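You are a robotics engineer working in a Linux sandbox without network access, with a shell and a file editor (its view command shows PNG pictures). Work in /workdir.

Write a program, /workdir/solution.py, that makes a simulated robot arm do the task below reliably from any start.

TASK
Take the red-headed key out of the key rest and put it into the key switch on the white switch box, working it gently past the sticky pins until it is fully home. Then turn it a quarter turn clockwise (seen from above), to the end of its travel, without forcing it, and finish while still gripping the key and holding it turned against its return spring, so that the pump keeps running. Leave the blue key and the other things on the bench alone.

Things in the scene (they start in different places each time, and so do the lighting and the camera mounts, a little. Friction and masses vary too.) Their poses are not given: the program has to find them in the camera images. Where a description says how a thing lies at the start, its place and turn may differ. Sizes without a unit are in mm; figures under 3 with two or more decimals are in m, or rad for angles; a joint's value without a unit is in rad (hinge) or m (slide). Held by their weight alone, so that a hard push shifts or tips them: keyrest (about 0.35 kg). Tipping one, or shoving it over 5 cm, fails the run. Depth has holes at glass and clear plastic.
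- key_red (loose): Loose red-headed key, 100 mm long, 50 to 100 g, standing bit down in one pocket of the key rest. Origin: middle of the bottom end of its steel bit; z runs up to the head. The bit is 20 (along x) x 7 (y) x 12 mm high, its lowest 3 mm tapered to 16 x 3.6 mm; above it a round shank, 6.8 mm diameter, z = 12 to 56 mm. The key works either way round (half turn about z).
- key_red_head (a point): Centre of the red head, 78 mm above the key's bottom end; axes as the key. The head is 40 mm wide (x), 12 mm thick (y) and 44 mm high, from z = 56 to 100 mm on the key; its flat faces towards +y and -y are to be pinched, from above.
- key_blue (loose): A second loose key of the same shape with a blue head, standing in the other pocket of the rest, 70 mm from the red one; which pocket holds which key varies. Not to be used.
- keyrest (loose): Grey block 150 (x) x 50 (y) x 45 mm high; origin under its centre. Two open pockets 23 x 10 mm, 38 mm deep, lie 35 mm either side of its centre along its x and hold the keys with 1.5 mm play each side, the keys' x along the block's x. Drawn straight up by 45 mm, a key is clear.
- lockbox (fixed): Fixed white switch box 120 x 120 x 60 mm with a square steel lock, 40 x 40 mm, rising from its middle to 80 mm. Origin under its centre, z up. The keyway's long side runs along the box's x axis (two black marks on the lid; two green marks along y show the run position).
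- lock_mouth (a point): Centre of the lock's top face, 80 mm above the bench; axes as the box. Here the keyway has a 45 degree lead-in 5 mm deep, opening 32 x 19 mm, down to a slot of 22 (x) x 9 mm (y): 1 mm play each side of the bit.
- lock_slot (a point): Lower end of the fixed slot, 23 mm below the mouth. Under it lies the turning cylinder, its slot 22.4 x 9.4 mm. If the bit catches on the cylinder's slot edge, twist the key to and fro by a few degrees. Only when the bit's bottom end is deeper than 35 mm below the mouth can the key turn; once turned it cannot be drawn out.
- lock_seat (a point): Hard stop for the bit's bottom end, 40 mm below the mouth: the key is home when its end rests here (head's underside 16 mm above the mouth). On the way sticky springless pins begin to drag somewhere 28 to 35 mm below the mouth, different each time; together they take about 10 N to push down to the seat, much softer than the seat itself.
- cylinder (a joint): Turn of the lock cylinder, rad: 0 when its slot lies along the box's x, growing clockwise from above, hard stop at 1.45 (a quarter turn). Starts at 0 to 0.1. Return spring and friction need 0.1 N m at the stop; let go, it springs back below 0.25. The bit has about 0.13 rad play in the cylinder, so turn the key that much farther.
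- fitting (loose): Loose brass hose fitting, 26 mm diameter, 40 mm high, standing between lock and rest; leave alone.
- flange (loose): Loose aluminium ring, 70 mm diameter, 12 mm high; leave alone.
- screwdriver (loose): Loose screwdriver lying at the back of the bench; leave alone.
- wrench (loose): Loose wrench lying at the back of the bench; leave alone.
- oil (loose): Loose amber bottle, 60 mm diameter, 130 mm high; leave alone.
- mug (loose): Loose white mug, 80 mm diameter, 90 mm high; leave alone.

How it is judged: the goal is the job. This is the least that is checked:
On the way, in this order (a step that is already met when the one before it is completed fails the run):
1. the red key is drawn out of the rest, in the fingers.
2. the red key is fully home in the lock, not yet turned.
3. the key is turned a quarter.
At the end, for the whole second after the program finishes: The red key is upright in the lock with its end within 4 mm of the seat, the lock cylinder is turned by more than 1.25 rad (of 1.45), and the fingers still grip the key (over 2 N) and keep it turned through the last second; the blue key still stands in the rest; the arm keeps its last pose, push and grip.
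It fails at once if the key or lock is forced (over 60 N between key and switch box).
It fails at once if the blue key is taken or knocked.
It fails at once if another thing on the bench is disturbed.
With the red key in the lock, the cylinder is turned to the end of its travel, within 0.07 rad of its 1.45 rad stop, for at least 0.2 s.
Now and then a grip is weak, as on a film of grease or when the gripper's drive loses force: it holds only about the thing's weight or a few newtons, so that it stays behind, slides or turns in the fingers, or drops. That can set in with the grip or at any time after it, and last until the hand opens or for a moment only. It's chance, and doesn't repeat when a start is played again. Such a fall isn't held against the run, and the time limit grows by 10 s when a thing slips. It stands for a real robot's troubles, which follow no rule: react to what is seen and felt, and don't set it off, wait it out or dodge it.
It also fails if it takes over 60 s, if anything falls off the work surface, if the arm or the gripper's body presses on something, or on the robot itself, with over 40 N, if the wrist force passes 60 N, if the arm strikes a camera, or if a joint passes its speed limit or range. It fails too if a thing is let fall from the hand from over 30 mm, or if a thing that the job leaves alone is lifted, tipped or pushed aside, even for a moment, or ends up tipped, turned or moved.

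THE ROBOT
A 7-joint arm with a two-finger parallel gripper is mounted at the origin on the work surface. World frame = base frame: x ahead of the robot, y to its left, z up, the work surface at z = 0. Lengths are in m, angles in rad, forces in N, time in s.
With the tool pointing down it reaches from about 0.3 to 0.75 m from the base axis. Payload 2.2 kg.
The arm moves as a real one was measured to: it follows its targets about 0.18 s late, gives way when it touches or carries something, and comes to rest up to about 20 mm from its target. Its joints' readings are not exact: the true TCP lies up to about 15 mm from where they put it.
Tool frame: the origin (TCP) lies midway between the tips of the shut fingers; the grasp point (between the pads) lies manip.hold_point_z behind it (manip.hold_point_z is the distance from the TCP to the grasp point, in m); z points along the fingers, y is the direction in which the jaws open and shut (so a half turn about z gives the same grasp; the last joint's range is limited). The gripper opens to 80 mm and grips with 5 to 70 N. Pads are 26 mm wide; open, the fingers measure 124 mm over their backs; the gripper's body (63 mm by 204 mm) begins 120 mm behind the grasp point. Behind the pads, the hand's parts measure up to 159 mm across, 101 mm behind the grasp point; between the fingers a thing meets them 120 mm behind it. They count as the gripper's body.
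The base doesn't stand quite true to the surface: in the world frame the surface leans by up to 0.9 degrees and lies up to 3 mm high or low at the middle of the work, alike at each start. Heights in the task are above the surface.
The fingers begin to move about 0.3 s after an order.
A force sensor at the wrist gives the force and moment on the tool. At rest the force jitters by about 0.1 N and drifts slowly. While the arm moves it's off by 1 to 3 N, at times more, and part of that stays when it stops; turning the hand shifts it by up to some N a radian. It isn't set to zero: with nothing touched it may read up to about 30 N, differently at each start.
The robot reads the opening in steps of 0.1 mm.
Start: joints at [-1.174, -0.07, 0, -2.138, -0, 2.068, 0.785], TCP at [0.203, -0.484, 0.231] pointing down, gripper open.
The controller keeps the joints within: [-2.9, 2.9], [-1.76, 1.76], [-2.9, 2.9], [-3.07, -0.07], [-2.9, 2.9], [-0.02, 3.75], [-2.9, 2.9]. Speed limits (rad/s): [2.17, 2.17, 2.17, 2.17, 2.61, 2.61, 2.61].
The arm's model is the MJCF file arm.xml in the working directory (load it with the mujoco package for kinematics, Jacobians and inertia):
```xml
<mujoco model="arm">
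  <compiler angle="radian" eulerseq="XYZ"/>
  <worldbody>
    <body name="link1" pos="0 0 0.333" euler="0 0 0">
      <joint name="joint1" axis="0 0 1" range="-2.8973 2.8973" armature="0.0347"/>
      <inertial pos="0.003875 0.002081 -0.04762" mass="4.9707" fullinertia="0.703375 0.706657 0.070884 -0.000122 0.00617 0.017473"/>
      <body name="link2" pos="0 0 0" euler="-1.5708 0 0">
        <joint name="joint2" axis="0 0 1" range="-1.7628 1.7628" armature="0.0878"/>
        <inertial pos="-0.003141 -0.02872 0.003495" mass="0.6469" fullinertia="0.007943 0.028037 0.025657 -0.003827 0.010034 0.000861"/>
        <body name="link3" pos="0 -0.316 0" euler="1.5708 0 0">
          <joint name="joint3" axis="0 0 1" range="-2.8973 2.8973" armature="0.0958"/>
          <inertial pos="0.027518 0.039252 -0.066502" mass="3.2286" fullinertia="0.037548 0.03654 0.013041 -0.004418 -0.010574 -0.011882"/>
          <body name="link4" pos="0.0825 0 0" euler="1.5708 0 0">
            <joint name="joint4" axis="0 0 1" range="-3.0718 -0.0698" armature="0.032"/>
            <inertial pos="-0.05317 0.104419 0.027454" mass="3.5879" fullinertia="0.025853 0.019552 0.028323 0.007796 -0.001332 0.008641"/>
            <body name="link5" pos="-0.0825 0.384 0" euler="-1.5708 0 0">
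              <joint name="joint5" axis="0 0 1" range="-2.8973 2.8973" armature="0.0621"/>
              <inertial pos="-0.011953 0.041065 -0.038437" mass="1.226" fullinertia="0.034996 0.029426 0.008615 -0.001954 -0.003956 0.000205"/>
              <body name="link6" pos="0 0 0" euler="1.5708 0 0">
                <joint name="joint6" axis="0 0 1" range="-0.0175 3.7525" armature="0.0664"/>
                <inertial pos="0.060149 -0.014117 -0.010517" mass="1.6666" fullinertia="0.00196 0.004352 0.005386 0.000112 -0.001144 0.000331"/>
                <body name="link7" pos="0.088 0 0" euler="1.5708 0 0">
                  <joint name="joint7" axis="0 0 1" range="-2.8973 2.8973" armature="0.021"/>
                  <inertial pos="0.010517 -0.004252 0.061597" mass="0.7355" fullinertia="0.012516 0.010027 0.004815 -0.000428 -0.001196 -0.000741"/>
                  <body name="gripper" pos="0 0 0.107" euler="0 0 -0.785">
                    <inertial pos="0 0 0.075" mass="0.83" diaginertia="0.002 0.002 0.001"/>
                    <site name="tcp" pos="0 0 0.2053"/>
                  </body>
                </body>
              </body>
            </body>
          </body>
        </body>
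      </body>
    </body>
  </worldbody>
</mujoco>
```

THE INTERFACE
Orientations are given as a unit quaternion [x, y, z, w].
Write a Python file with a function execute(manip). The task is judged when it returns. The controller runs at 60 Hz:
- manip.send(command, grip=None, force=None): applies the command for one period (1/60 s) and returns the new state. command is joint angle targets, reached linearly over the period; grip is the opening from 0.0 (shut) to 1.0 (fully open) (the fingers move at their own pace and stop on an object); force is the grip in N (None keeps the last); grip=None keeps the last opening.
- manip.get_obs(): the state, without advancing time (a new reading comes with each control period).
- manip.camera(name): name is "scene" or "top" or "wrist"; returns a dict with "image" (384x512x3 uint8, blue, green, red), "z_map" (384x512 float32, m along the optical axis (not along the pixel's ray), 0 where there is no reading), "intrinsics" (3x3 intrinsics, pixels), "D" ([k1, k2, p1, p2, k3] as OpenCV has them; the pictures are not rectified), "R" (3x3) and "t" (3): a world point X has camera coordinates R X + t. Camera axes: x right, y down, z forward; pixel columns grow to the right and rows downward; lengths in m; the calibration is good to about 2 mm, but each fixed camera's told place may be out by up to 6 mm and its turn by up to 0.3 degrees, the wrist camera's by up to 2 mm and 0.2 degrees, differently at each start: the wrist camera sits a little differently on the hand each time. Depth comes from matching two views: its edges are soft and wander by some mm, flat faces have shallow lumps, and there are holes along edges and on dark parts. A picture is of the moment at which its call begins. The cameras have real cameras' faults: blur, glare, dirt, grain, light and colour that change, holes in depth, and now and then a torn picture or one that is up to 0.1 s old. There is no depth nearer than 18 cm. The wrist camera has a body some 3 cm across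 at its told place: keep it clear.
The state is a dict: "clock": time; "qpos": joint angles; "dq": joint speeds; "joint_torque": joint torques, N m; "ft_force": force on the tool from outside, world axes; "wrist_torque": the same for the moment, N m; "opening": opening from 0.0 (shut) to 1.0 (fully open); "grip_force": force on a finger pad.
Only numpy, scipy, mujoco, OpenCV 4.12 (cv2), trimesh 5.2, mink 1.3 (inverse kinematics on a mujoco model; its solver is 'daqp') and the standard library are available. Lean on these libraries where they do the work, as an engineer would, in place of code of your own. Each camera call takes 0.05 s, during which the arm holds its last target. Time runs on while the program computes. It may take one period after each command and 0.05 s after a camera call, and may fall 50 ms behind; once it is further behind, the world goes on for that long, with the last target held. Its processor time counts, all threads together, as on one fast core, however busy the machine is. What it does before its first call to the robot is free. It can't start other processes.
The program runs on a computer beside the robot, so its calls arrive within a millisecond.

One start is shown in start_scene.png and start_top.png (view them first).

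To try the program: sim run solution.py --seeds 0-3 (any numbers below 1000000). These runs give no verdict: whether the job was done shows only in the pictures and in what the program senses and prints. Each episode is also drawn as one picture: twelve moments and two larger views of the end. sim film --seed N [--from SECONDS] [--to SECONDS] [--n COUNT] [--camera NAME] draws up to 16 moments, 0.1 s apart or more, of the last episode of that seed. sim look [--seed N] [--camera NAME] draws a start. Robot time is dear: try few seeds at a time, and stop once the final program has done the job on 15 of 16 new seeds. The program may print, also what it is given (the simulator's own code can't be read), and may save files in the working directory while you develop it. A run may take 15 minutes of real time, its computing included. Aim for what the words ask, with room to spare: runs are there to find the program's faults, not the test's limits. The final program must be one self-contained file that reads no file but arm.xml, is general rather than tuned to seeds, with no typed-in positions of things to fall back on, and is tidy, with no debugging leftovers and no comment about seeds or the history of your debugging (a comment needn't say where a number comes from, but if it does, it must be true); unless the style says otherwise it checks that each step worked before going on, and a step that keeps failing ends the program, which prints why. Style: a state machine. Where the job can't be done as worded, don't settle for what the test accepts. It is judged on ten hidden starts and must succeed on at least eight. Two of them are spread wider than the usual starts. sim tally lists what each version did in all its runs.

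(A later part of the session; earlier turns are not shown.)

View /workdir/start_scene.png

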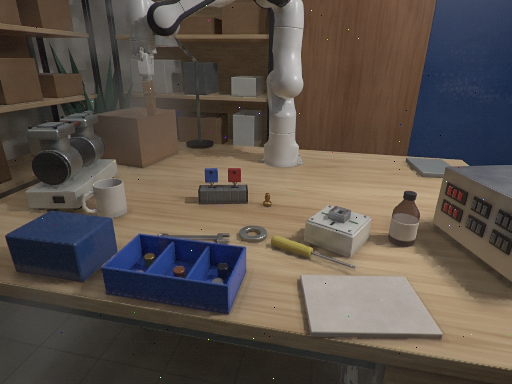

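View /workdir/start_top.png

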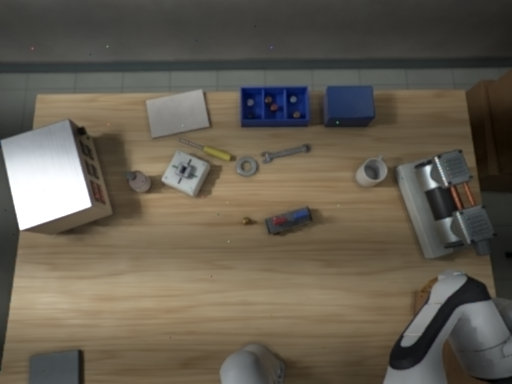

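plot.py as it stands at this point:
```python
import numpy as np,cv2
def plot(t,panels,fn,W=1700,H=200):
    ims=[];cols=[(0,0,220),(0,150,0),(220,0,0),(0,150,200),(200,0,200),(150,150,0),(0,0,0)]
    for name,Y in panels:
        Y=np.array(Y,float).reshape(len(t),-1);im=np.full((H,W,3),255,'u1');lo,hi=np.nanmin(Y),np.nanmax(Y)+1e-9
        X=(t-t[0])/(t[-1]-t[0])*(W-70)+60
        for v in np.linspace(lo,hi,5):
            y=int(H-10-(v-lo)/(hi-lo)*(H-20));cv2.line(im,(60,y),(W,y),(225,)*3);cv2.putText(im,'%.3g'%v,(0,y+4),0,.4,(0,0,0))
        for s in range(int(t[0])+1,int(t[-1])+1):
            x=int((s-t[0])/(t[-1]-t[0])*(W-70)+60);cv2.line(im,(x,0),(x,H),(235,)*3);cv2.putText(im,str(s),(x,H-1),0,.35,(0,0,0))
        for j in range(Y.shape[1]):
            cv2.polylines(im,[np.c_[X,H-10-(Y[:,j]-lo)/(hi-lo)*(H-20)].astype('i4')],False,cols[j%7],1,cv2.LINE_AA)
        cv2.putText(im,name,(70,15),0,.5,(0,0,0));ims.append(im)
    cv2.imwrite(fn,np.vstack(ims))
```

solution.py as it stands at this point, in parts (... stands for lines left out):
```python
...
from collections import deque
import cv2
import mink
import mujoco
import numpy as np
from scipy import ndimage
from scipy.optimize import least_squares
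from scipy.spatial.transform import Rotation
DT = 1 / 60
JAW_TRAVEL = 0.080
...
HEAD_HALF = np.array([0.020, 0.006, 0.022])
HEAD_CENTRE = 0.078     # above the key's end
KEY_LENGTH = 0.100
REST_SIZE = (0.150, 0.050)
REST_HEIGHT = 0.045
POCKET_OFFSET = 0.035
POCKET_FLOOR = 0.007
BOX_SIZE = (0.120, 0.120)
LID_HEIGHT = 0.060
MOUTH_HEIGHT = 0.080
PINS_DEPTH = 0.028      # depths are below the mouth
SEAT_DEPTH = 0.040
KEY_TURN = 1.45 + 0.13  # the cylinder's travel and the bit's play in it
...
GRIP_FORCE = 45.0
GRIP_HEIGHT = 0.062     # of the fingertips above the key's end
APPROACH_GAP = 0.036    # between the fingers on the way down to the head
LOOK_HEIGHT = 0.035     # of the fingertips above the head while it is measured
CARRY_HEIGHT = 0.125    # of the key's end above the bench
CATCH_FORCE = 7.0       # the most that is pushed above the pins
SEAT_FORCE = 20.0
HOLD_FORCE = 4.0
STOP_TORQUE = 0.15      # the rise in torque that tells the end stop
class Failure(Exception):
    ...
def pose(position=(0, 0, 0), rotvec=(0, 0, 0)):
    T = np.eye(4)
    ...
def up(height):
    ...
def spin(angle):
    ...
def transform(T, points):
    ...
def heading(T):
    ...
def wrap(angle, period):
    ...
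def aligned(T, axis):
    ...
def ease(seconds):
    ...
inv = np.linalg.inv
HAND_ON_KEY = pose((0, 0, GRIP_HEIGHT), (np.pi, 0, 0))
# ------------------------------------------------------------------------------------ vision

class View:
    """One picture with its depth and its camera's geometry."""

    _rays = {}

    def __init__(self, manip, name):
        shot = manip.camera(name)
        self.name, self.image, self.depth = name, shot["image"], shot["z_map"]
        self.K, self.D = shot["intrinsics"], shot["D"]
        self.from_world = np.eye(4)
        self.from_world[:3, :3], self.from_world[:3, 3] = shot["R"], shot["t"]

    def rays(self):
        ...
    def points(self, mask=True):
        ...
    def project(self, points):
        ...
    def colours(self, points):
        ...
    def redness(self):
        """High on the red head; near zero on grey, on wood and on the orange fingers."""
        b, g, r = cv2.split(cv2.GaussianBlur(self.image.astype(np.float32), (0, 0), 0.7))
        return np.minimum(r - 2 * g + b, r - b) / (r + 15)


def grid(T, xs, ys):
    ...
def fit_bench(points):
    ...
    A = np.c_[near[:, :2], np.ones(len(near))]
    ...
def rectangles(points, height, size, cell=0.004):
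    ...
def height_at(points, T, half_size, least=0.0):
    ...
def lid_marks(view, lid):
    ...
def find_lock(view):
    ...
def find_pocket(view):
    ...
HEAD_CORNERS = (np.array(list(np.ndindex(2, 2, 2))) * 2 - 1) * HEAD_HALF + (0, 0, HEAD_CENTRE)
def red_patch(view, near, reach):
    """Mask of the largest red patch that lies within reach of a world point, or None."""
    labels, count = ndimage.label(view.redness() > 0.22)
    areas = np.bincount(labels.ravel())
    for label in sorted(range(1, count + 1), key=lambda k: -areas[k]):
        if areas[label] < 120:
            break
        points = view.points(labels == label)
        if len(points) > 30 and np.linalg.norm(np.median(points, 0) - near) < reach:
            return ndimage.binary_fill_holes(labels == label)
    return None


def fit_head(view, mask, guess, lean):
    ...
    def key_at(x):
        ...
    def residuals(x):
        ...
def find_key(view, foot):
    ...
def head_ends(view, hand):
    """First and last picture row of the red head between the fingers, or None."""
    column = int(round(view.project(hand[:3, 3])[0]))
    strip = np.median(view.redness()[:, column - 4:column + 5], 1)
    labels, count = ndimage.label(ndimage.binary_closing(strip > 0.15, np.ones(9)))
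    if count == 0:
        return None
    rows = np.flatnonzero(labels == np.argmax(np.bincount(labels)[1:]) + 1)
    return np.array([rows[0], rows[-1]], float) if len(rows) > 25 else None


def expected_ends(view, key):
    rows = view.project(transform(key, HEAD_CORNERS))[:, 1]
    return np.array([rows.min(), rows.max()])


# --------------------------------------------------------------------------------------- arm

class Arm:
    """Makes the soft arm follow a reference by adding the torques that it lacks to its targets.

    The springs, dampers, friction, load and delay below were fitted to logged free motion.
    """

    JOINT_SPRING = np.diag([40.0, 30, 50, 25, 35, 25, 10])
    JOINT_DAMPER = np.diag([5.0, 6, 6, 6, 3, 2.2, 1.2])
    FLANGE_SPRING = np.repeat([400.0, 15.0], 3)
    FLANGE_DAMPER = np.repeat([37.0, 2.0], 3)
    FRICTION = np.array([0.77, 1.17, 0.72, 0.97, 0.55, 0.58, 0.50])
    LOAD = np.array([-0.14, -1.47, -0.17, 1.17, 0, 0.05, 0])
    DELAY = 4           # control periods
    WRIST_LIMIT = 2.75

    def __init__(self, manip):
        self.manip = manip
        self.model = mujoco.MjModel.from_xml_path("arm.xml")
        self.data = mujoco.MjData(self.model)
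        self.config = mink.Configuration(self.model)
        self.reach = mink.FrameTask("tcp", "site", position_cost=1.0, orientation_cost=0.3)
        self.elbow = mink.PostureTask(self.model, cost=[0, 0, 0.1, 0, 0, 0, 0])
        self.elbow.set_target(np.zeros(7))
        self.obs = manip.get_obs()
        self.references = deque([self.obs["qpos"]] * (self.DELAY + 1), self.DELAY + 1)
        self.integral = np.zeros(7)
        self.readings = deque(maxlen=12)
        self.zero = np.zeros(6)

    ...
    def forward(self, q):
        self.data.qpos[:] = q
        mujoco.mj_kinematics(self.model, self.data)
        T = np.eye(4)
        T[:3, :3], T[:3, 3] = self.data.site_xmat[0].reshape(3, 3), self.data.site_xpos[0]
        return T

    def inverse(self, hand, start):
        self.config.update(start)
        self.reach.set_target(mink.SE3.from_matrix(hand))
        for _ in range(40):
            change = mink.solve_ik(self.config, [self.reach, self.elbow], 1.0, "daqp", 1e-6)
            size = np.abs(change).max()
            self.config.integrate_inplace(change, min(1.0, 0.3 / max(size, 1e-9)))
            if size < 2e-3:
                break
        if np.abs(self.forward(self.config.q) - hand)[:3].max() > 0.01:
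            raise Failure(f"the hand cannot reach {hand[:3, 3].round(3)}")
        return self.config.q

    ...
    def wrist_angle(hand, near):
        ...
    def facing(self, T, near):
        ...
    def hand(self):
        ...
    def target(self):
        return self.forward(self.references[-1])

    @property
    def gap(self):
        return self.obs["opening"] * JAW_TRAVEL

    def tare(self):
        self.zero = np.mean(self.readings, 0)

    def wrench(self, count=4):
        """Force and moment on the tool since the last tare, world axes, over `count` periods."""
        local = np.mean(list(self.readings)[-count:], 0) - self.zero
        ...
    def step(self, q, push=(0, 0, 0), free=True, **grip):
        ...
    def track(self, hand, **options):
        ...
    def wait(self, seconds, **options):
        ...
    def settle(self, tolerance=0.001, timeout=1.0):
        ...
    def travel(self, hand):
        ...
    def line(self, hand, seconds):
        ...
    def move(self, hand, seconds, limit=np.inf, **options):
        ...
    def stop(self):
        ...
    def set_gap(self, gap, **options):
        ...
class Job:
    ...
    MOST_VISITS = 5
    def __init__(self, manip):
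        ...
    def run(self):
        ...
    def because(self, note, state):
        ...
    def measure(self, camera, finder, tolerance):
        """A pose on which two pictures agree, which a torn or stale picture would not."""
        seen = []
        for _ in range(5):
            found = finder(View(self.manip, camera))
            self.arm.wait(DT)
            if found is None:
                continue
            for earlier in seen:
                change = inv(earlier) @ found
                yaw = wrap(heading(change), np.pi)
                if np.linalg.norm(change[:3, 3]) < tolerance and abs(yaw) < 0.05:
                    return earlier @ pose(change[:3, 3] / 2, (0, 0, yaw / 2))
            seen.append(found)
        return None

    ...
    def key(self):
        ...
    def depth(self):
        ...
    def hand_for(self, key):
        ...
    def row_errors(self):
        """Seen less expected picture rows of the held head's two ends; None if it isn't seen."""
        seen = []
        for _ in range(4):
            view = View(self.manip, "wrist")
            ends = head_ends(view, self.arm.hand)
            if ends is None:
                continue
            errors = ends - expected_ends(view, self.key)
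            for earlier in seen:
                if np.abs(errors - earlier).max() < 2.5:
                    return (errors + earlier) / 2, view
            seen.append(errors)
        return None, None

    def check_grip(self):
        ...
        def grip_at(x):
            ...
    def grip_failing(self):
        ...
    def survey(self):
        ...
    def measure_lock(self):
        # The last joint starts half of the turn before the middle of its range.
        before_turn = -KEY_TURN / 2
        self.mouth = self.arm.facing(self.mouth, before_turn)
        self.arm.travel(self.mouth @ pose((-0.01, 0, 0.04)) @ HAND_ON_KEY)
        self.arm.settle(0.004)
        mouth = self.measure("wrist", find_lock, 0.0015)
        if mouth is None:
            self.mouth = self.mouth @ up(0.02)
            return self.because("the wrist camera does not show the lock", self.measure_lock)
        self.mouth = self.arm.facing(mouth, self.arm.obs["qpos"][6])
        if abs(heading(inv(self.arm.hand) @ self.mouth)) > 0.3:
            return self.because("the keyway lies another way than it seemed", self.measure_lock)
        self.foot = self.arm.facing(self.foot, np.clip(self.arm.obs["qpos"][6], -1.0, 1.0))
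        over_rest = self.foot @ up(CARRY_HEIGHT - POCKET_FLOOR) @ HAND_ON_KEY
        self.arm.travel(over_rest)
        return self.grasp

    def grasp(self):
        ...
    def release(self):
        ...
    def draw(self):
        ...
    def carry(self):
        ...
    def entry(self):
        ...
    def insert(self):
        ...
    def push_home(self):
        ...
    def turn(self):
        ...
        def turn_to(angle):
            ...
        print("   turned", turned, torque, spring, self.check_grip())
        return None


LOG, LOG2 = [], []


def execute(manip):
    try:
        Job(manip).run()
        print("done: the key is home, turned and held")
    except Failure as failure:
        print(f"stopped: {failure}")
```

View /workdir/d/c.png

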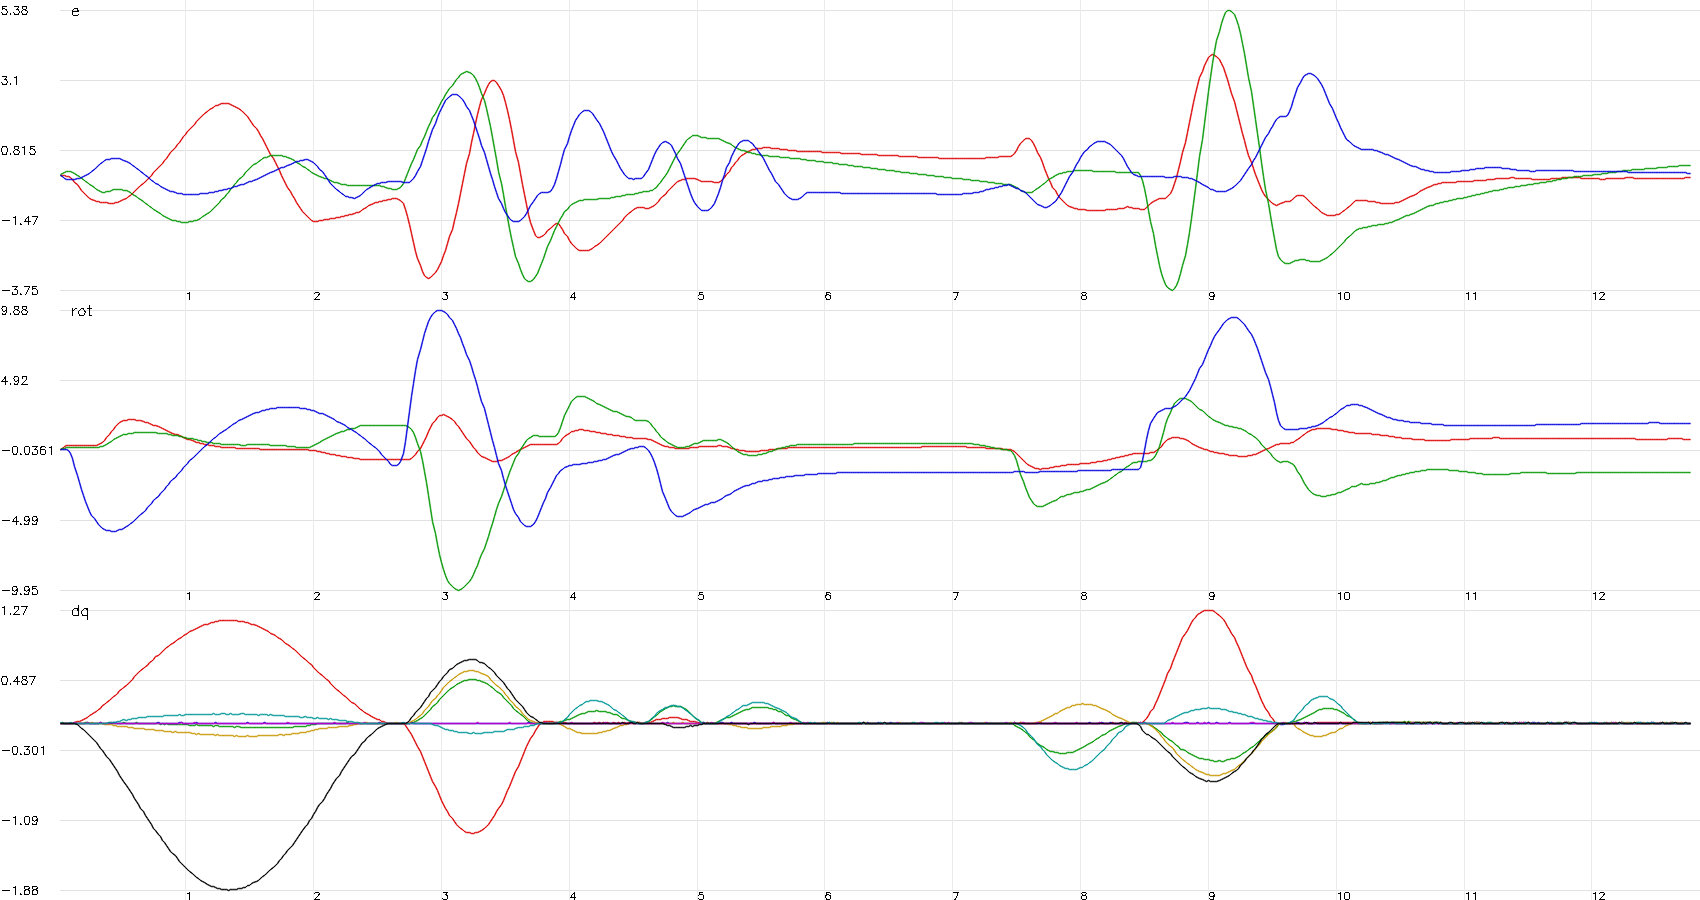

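```bash
cd /workdir; python - <<'E'
s=open('solution.py').read()
def R(a,b):
    global s
    assert s.count(a)==1,(s.count(a),a)
    s=s.replace(a,b)
R('''    def __init__(self, manip, name):
        shot = manip.camera(name)
''','''    def __init__(self, name, shot, correction):
''')
R('''shot["R"], shot["t"]
''','''shot["R"], shot["t"]
        self.from_world = self.from_world @ inv(correction)
''')
R('''        """High on the red head; near zero on grey, on wood and on the orange fingers."""
        b, g, r = cv2.split(cv2.GaussianBlur(self.image.astype(np.float32), (0, 0), 0.7))
        return np.minimum(r - 2 * g + b, r - b) / (r + 15)
''','''        """Redness as a share of the light and in grey levels; near zero on wood and fingers."""
        b, g, r = cv2.split(cv2.GaussianBlur(self.image.astype(np.float32), (0, 0), 0.7))
        levels = np.minimum(r - 2 * g + b, r - b)
        return levels / (r + 15), levels
''')
R("view.redness() > 0.22","view.redness()[0] > 0.22")
R('''    head[:3, 3] = np.median(points, 0) - head[:3, :3] @ (np.abs(head[2, :3]) > 0.8) * 0 \\
        - np.array([0, 0, np.abs(head[2, :3]) @ HEAD_HALF])
''','''    head[:3, 3] = np.median(points, 0) - (0, 0, np.abs(head[2, :3]) @ HEAD_HALF)
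''')
R('''    strip = np.median(view.redness()[:, column - 4:column + 5], 1)
    labels, count = ndimage.label(ndimage.binary_closing(strip > 0.15, np.ones(9)))
''','''    share, levels = (np.median(red[:, column - 4:column + 5], 1) for red in view.redness())
    labels, count = ndimage.label(ndimage.binary_closing(share > 0.14, np.ones(9)))
''')
R('''    return np.array([rows[0], rows[-1]], float) if len(rows) > 25 else None
''','''    if len(rows) < 25:
        return None
    ends, slope = [], np.gradient(levels)
    for end, sign in ((rows[0], 1), (rows[-1], -1)):
        around = np.clip(np.arange(end - 6, end + 7), 0, len(slope) - 1)
        ends.append(np.average(around, weights=np.maximum(sign * slope[around], 1e-3) ** 2))
    return np.array(ends)
''')
R('''        self.integral = np.zeros(7)
''','''        self.integral = np.zeros(7)
        self.offsets = np.zeros(7)      # true angles less the readings
''')
R('''        self.data.qpos[:] = q
        mujoco.mj_kin''','''        self.data.qpos[:] = q + self.offsets
        mujoco.mj_kin''')
R("self.config.update(start)","self.config.update(start + self.offsets)")
R('''        if np.abs(self.forward(self.config.q) - hand)[:3].max() > 0.01:
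            raise Failure(f"the hand cannot reach {hand[:3, 3].round(3)}")
        return self.config.q
''','''        q = self.config.q - self.offsets
        if np.abs(self.forward(q) - hand)[:3].max() > 0.01:
            raise Failure(f"the hand cannot reach {hand[:3, 3].round(3)}")
        return q

    def level(self, seen_normal, true_normal):
        """Puts the tilt with which the wrist camera sees the bench down to joints 5 and 6."""
        self.forward(self.obs["qpos"])
        tilt = np.cross(seen_normal, true_normal)
        self.offsets[4:6] += np.linalg.solve(self.data.xaxis[4:6, :2].T, tilt[:2])
''')
R('''    def tare(self):''','''    def view(self, camera):
        q = self.obs["qpos"]
        correction = self.forward(q) @ inv(self.forward(q - self.offsets))
        return View(camera, self.manip.camera(camera), correction if camera == "wrist" else np.eye(4))

    def tare(self):''')
R("finder(View(self.manip, camera))","finder(self.arm.view(camera))")
R('View(self.manip, "wrist")','self.arm.view("wrist")')
R('''        mouth = self.measure("wrist", find_lock, 0.0015)
''','''        bench = self.measure("wrist", lambda view: fit_bench(view.points()), 0.003)
        if bench is not None:
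            self.arm.level(bench[:3, 2], self.mouth[:3, 2])
        mouth = self.measure("wrist", find_lock, 0.0015)
        print("   lock", self.arm.offsets, (inv(self.mouth) @ mouth)[:3].round(4).tolist())
''')
R("self.WRIST" if 0 else "    WRIST_LIMIT = 2.75\n","")
open('solution.py','w').write(s)
E
cat > mk.py <<'E'
import sys
s=open('solution.py').read().replace('def execute(manip):','def execute0(manip):')
s+=open('wrap.py').read().replace('FAULT=None','FAULT=%s'%(sys.argv[1] if len(sys.argv)>1 else None))
open('dev.py','w').write(s)
E
cat > wrap.py <<'E'

FAULT=None
def execute(manip):
    import pickle
    log=[];pics=[]
    class W:
        hold_point_z=manip.hold_point_z
        def get_obs(s): return manip.get_obs()
        def send(s,c,**k):
            o=manip.send(c,**k);log.append(dict(o,cmd=c));return o
        def camera(s,n):
            p=manip.camera(n);pics.append((n,p,log[-1] if log else None));return p
    try: execute0(W())
    finally:
        tag='%d'%(abs(pics[0][1]['t'][0]*1e6)%1e4);print('tag',tag)
        pickle.dump((log,pics,globals().get('LOG'),globals().get('LOG2')),open('d/r_%s.pkl'%tag,'wb'))
E
python mk.py; sim run dev.py --seeds 0-1
```

```text
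seed 0: ran (38.67 s, 0.05 s of it while the program computed)
  peaks (forces smoothed over 0.04 s; joint_speed as a share of its limit): {'wrist_N': 6.4, 'joint_speed': 0.73}
  printed:
      0.0 s  survey
      0.3 s  measure_lock
       lock [ 0.          0.          0.          0.          0.02782575 -0.02735355
      0.        ] [[0.9996, 0.0294, -0.0005, 0.0015], [-0.0294, 0.9996, -0.0, 0.0021], [0.0005, 0.0, 1.0, 0.0049]]
      5.1 s  grasp
       key [[0.9996, 0.0286, 0.0045, -0.0004], [-0.0286, 0.9996, -0.0053, 0.004], [-0.0047, 0.0051, 1.0, 0.0046]]
       grip [[1.0, 0.0014, 0.0008, -0.0004], [0.0014, -1.0, 0.0015, -0.0007], [0.0008, -0.0015, -1.0, 0.0612]]
       offsets [ 2.65910901 -2.1982445 ] 0.00981863354037267 [ 0.2 -0.  -0.3]
      9.1 s  draw
       rows [0.3 3.5] 0.00981863354037267 44.999628625810146
             the key slid -3 mm and swung 0.03 rad
             the key does not come up with the fingers
     10.4 s  release
     11.6 s  grasp
       key [[0.9994, 0.0328, 0.0078, -0.0009], [-0.0328, 0.9995, -0.003, 0.005], [-0.0079, 0.0028, 1.0, 0.0045]]
       grip [[1.0, 0.0008, 0.0015, -0.0002], [0.0008, -1.0, 0.0013, -0.0008], [0.0015, -0.0013, -1.0, 0.0612]]
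       offsets [ 2.93577556 -1.88515927] 0.009921987577639752 [ 0.4 -0.  -0.4]
     15.6 s  draw
             the key does not come up with the fingers
     16.7 s  release
     17.9 s  grasp
       key [[0.9995, 0.0312, 0.0078, -0.0006], [-0.0312, 0.9995, -0.0048, 0.0052], [-0.008, 0.0046, 1.0, 0.0046]]
       grip [[1.0, 0.0016, 0.0014, -0.0011], [0.0016, -1.0, 0.0012, -0.0006], [0.0014, -0.0012, -1.0, 0.0612]]
       offsets [ 3.30526451 -1.5978881 ] 0.00981863354037267 [ 0.3  0.2 -0.1]
     21.9 s  draw
       rows [0.1 3.7] 0.00981863354037267 45.00001022592187
             the key slid -3 mm and swung 0.03 rad
             the key does not come up with the fingers
     23.1 s  release
     24.4 s  grasp
       key [[0.9995, 0.0313, 0.0081, -0.0013], [-0.0313, 0.9995, -0.003, 0.0051], [-0.0082, 0.0028, 1.0, 0.0045]]
       grip [[1.0, 0.001, 0.0017, -0.0006], [0.001, -1.0, 0.0012, -0.0007], [0.0017, -0.0012, -1.0, 0.0612]]
       offsets [ 2.42232022 -2.25064258] 0.00981863354037267 [ 0.1  0.1 -0.4]
     28.3 s  draw
       rows [0.4 3.7] 0.00981863354037267 44.999260883778334
             the key slid -3 mm and swung 0.03 rad
             the key does not come up with the fingers
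     29.6 s  release
     30.9 s  grasp
       key [[0.9994, 0.0312, 0.0137, -0.0013], [-0.0312, 0.9995, -0.0025, 0.0048], [-0.0138, 0.0021, 0.9999, 0.0045]]
       grip [[1.0, 0.0014, 0.0014, -0.0009], [0.0014, -1.0, 0.0012, -0.0007], [0.0014, -0.0012, -1.0, 0.0612]]
       offsets [ 3.14281487 -1.49711887] 0.00981863354037267 [ 0.4  0.2 -0.3]
     34.8 s  draw
       rows [0.4 3.7] 0.00981863354037267 44.99998826533556
             the key slid -3 mm and swung 0.02 rad
             the key does not come up with the fingers
     36.1 s  release
    stopped: 'grasp' keeps failing; last trouble: the key does not come up with the fingers
    tag 7410
seed 1: ran (23.3 s)
  peaks (forces smoothed over 0.04 s; joint_speed as a share of its limit): {'wrist_N': 21.24, 'joint_speed': 0.73}
  printed:
      0.0 s  survey
      0.3 s  measure_lock
       lock [ 0.          0.          0.          0.          0.03006058 -0.02576203
      0.        ] [[0.9993, 0.0361, -0.0004, -0.0006], [-0.0361, 0.9993, 0.0002, 0.0109], [0.0004, -0.0002, 1.0, 0.0119]]
      5.2 s  grasp
       key [[0.9999, 0.0017, 0.0112, -0.0074], [-0.0017, 1.0, 0.0007, -0.0033], [-0.0112, -0.0008, 0.9999, 0.0134]]
       grip [[1.0, 0.0016, 0.0013, -0.0007], [0.0016, -1.0, 0.002, -0.0012], [0.0013, -0.002, -1.0, 0.0614]]
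       offsets [ 2.07554188 -1.22902835] 0.009921987577639752 [ 0.1 -0.1 -0.3]
      9.2 s  draw
       rows [1.5 3.1] 0.009921987577639752 44.99742619693279
     10.9 s  carry
       rows [-0.6 -0.4] 0.009921987577639752 44.99777980148792
     12.6 s  insert
       rows [-0.4 -0.1] 0.009921987577639752 44.99768704175949
     14.2 s  push_home
       depth 0.041430373526013656 [ 1.3  0.1 21.8] [0.00019202 0.        ]
       rows [-0.3 -0.2] 0.00981863354037267 45.00036612153053
     17.1 s  turn
       rows [-0.1 -0.4] 0.01002534161490683 45.14054395258427
       turned 1.6606864439022724 0.15275396638311756 -0.04236164703273226 firm
    done: the key is home, turned and held
    tag 6074
seed 0 drawn, picture: /workdir/pics/film_8_0.png
seed 1 drawn, picture: /workdir/pics/film_8_1.png
2 run
```

```bash
cd /workdir; cat > show.py <<'E'
import sys,pickle,numpy as np,cv2
from plot import plot
log,pics,L1,L2=pickle.load(open('d/r_%s.pkl'%sys.argv[1],'rb'))
g=lambda k:np.array([l[k] for l in log]);t=g('clock')
s=(t>float(sys.argv[2]))&(t<float(sys.argv[3]))
plot(t[s],[('F',(g('ft_force')-g('ft_force')[s][0])[s]),('M',(g('wrist_torque')-g('wrist_torque')[s][0])[s]),('gap',np.minimum(g('opening')[s]*80,20)),('gripF',g('grip_force')[s]),('dq',g('dq')[s])],'d/c.png',H=170)
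if L1 and L2:
    L=np.array(L1);plot(L[:,0],[('depth,goal',L[:,1:3]),('push,F',L[:,3:7]),('shift,phase',L[:,7:])],'d/e1.png')
    L=np.array(L2);plot(L[:,0],[('angle,turned',L[:,1:3]),('Mz',L[:,3]),('F',L[:,4:7]),('gap',L[:,7]),('depth',L[:,8])],'d/e2.png',H=150)
    cv2.imwrite('d/e.png',np.vstack([cv2.imread('d/e1.png'),cv2.imread('d/e2.png')]))
E
python show.py 7410 7 24; cp d/c.png d/c0.png;  python show.py 6074 8 24
```

View /workdir/d/c0.png

View /workdir/d/e.png

View /workdir/pics/film_8_1.png

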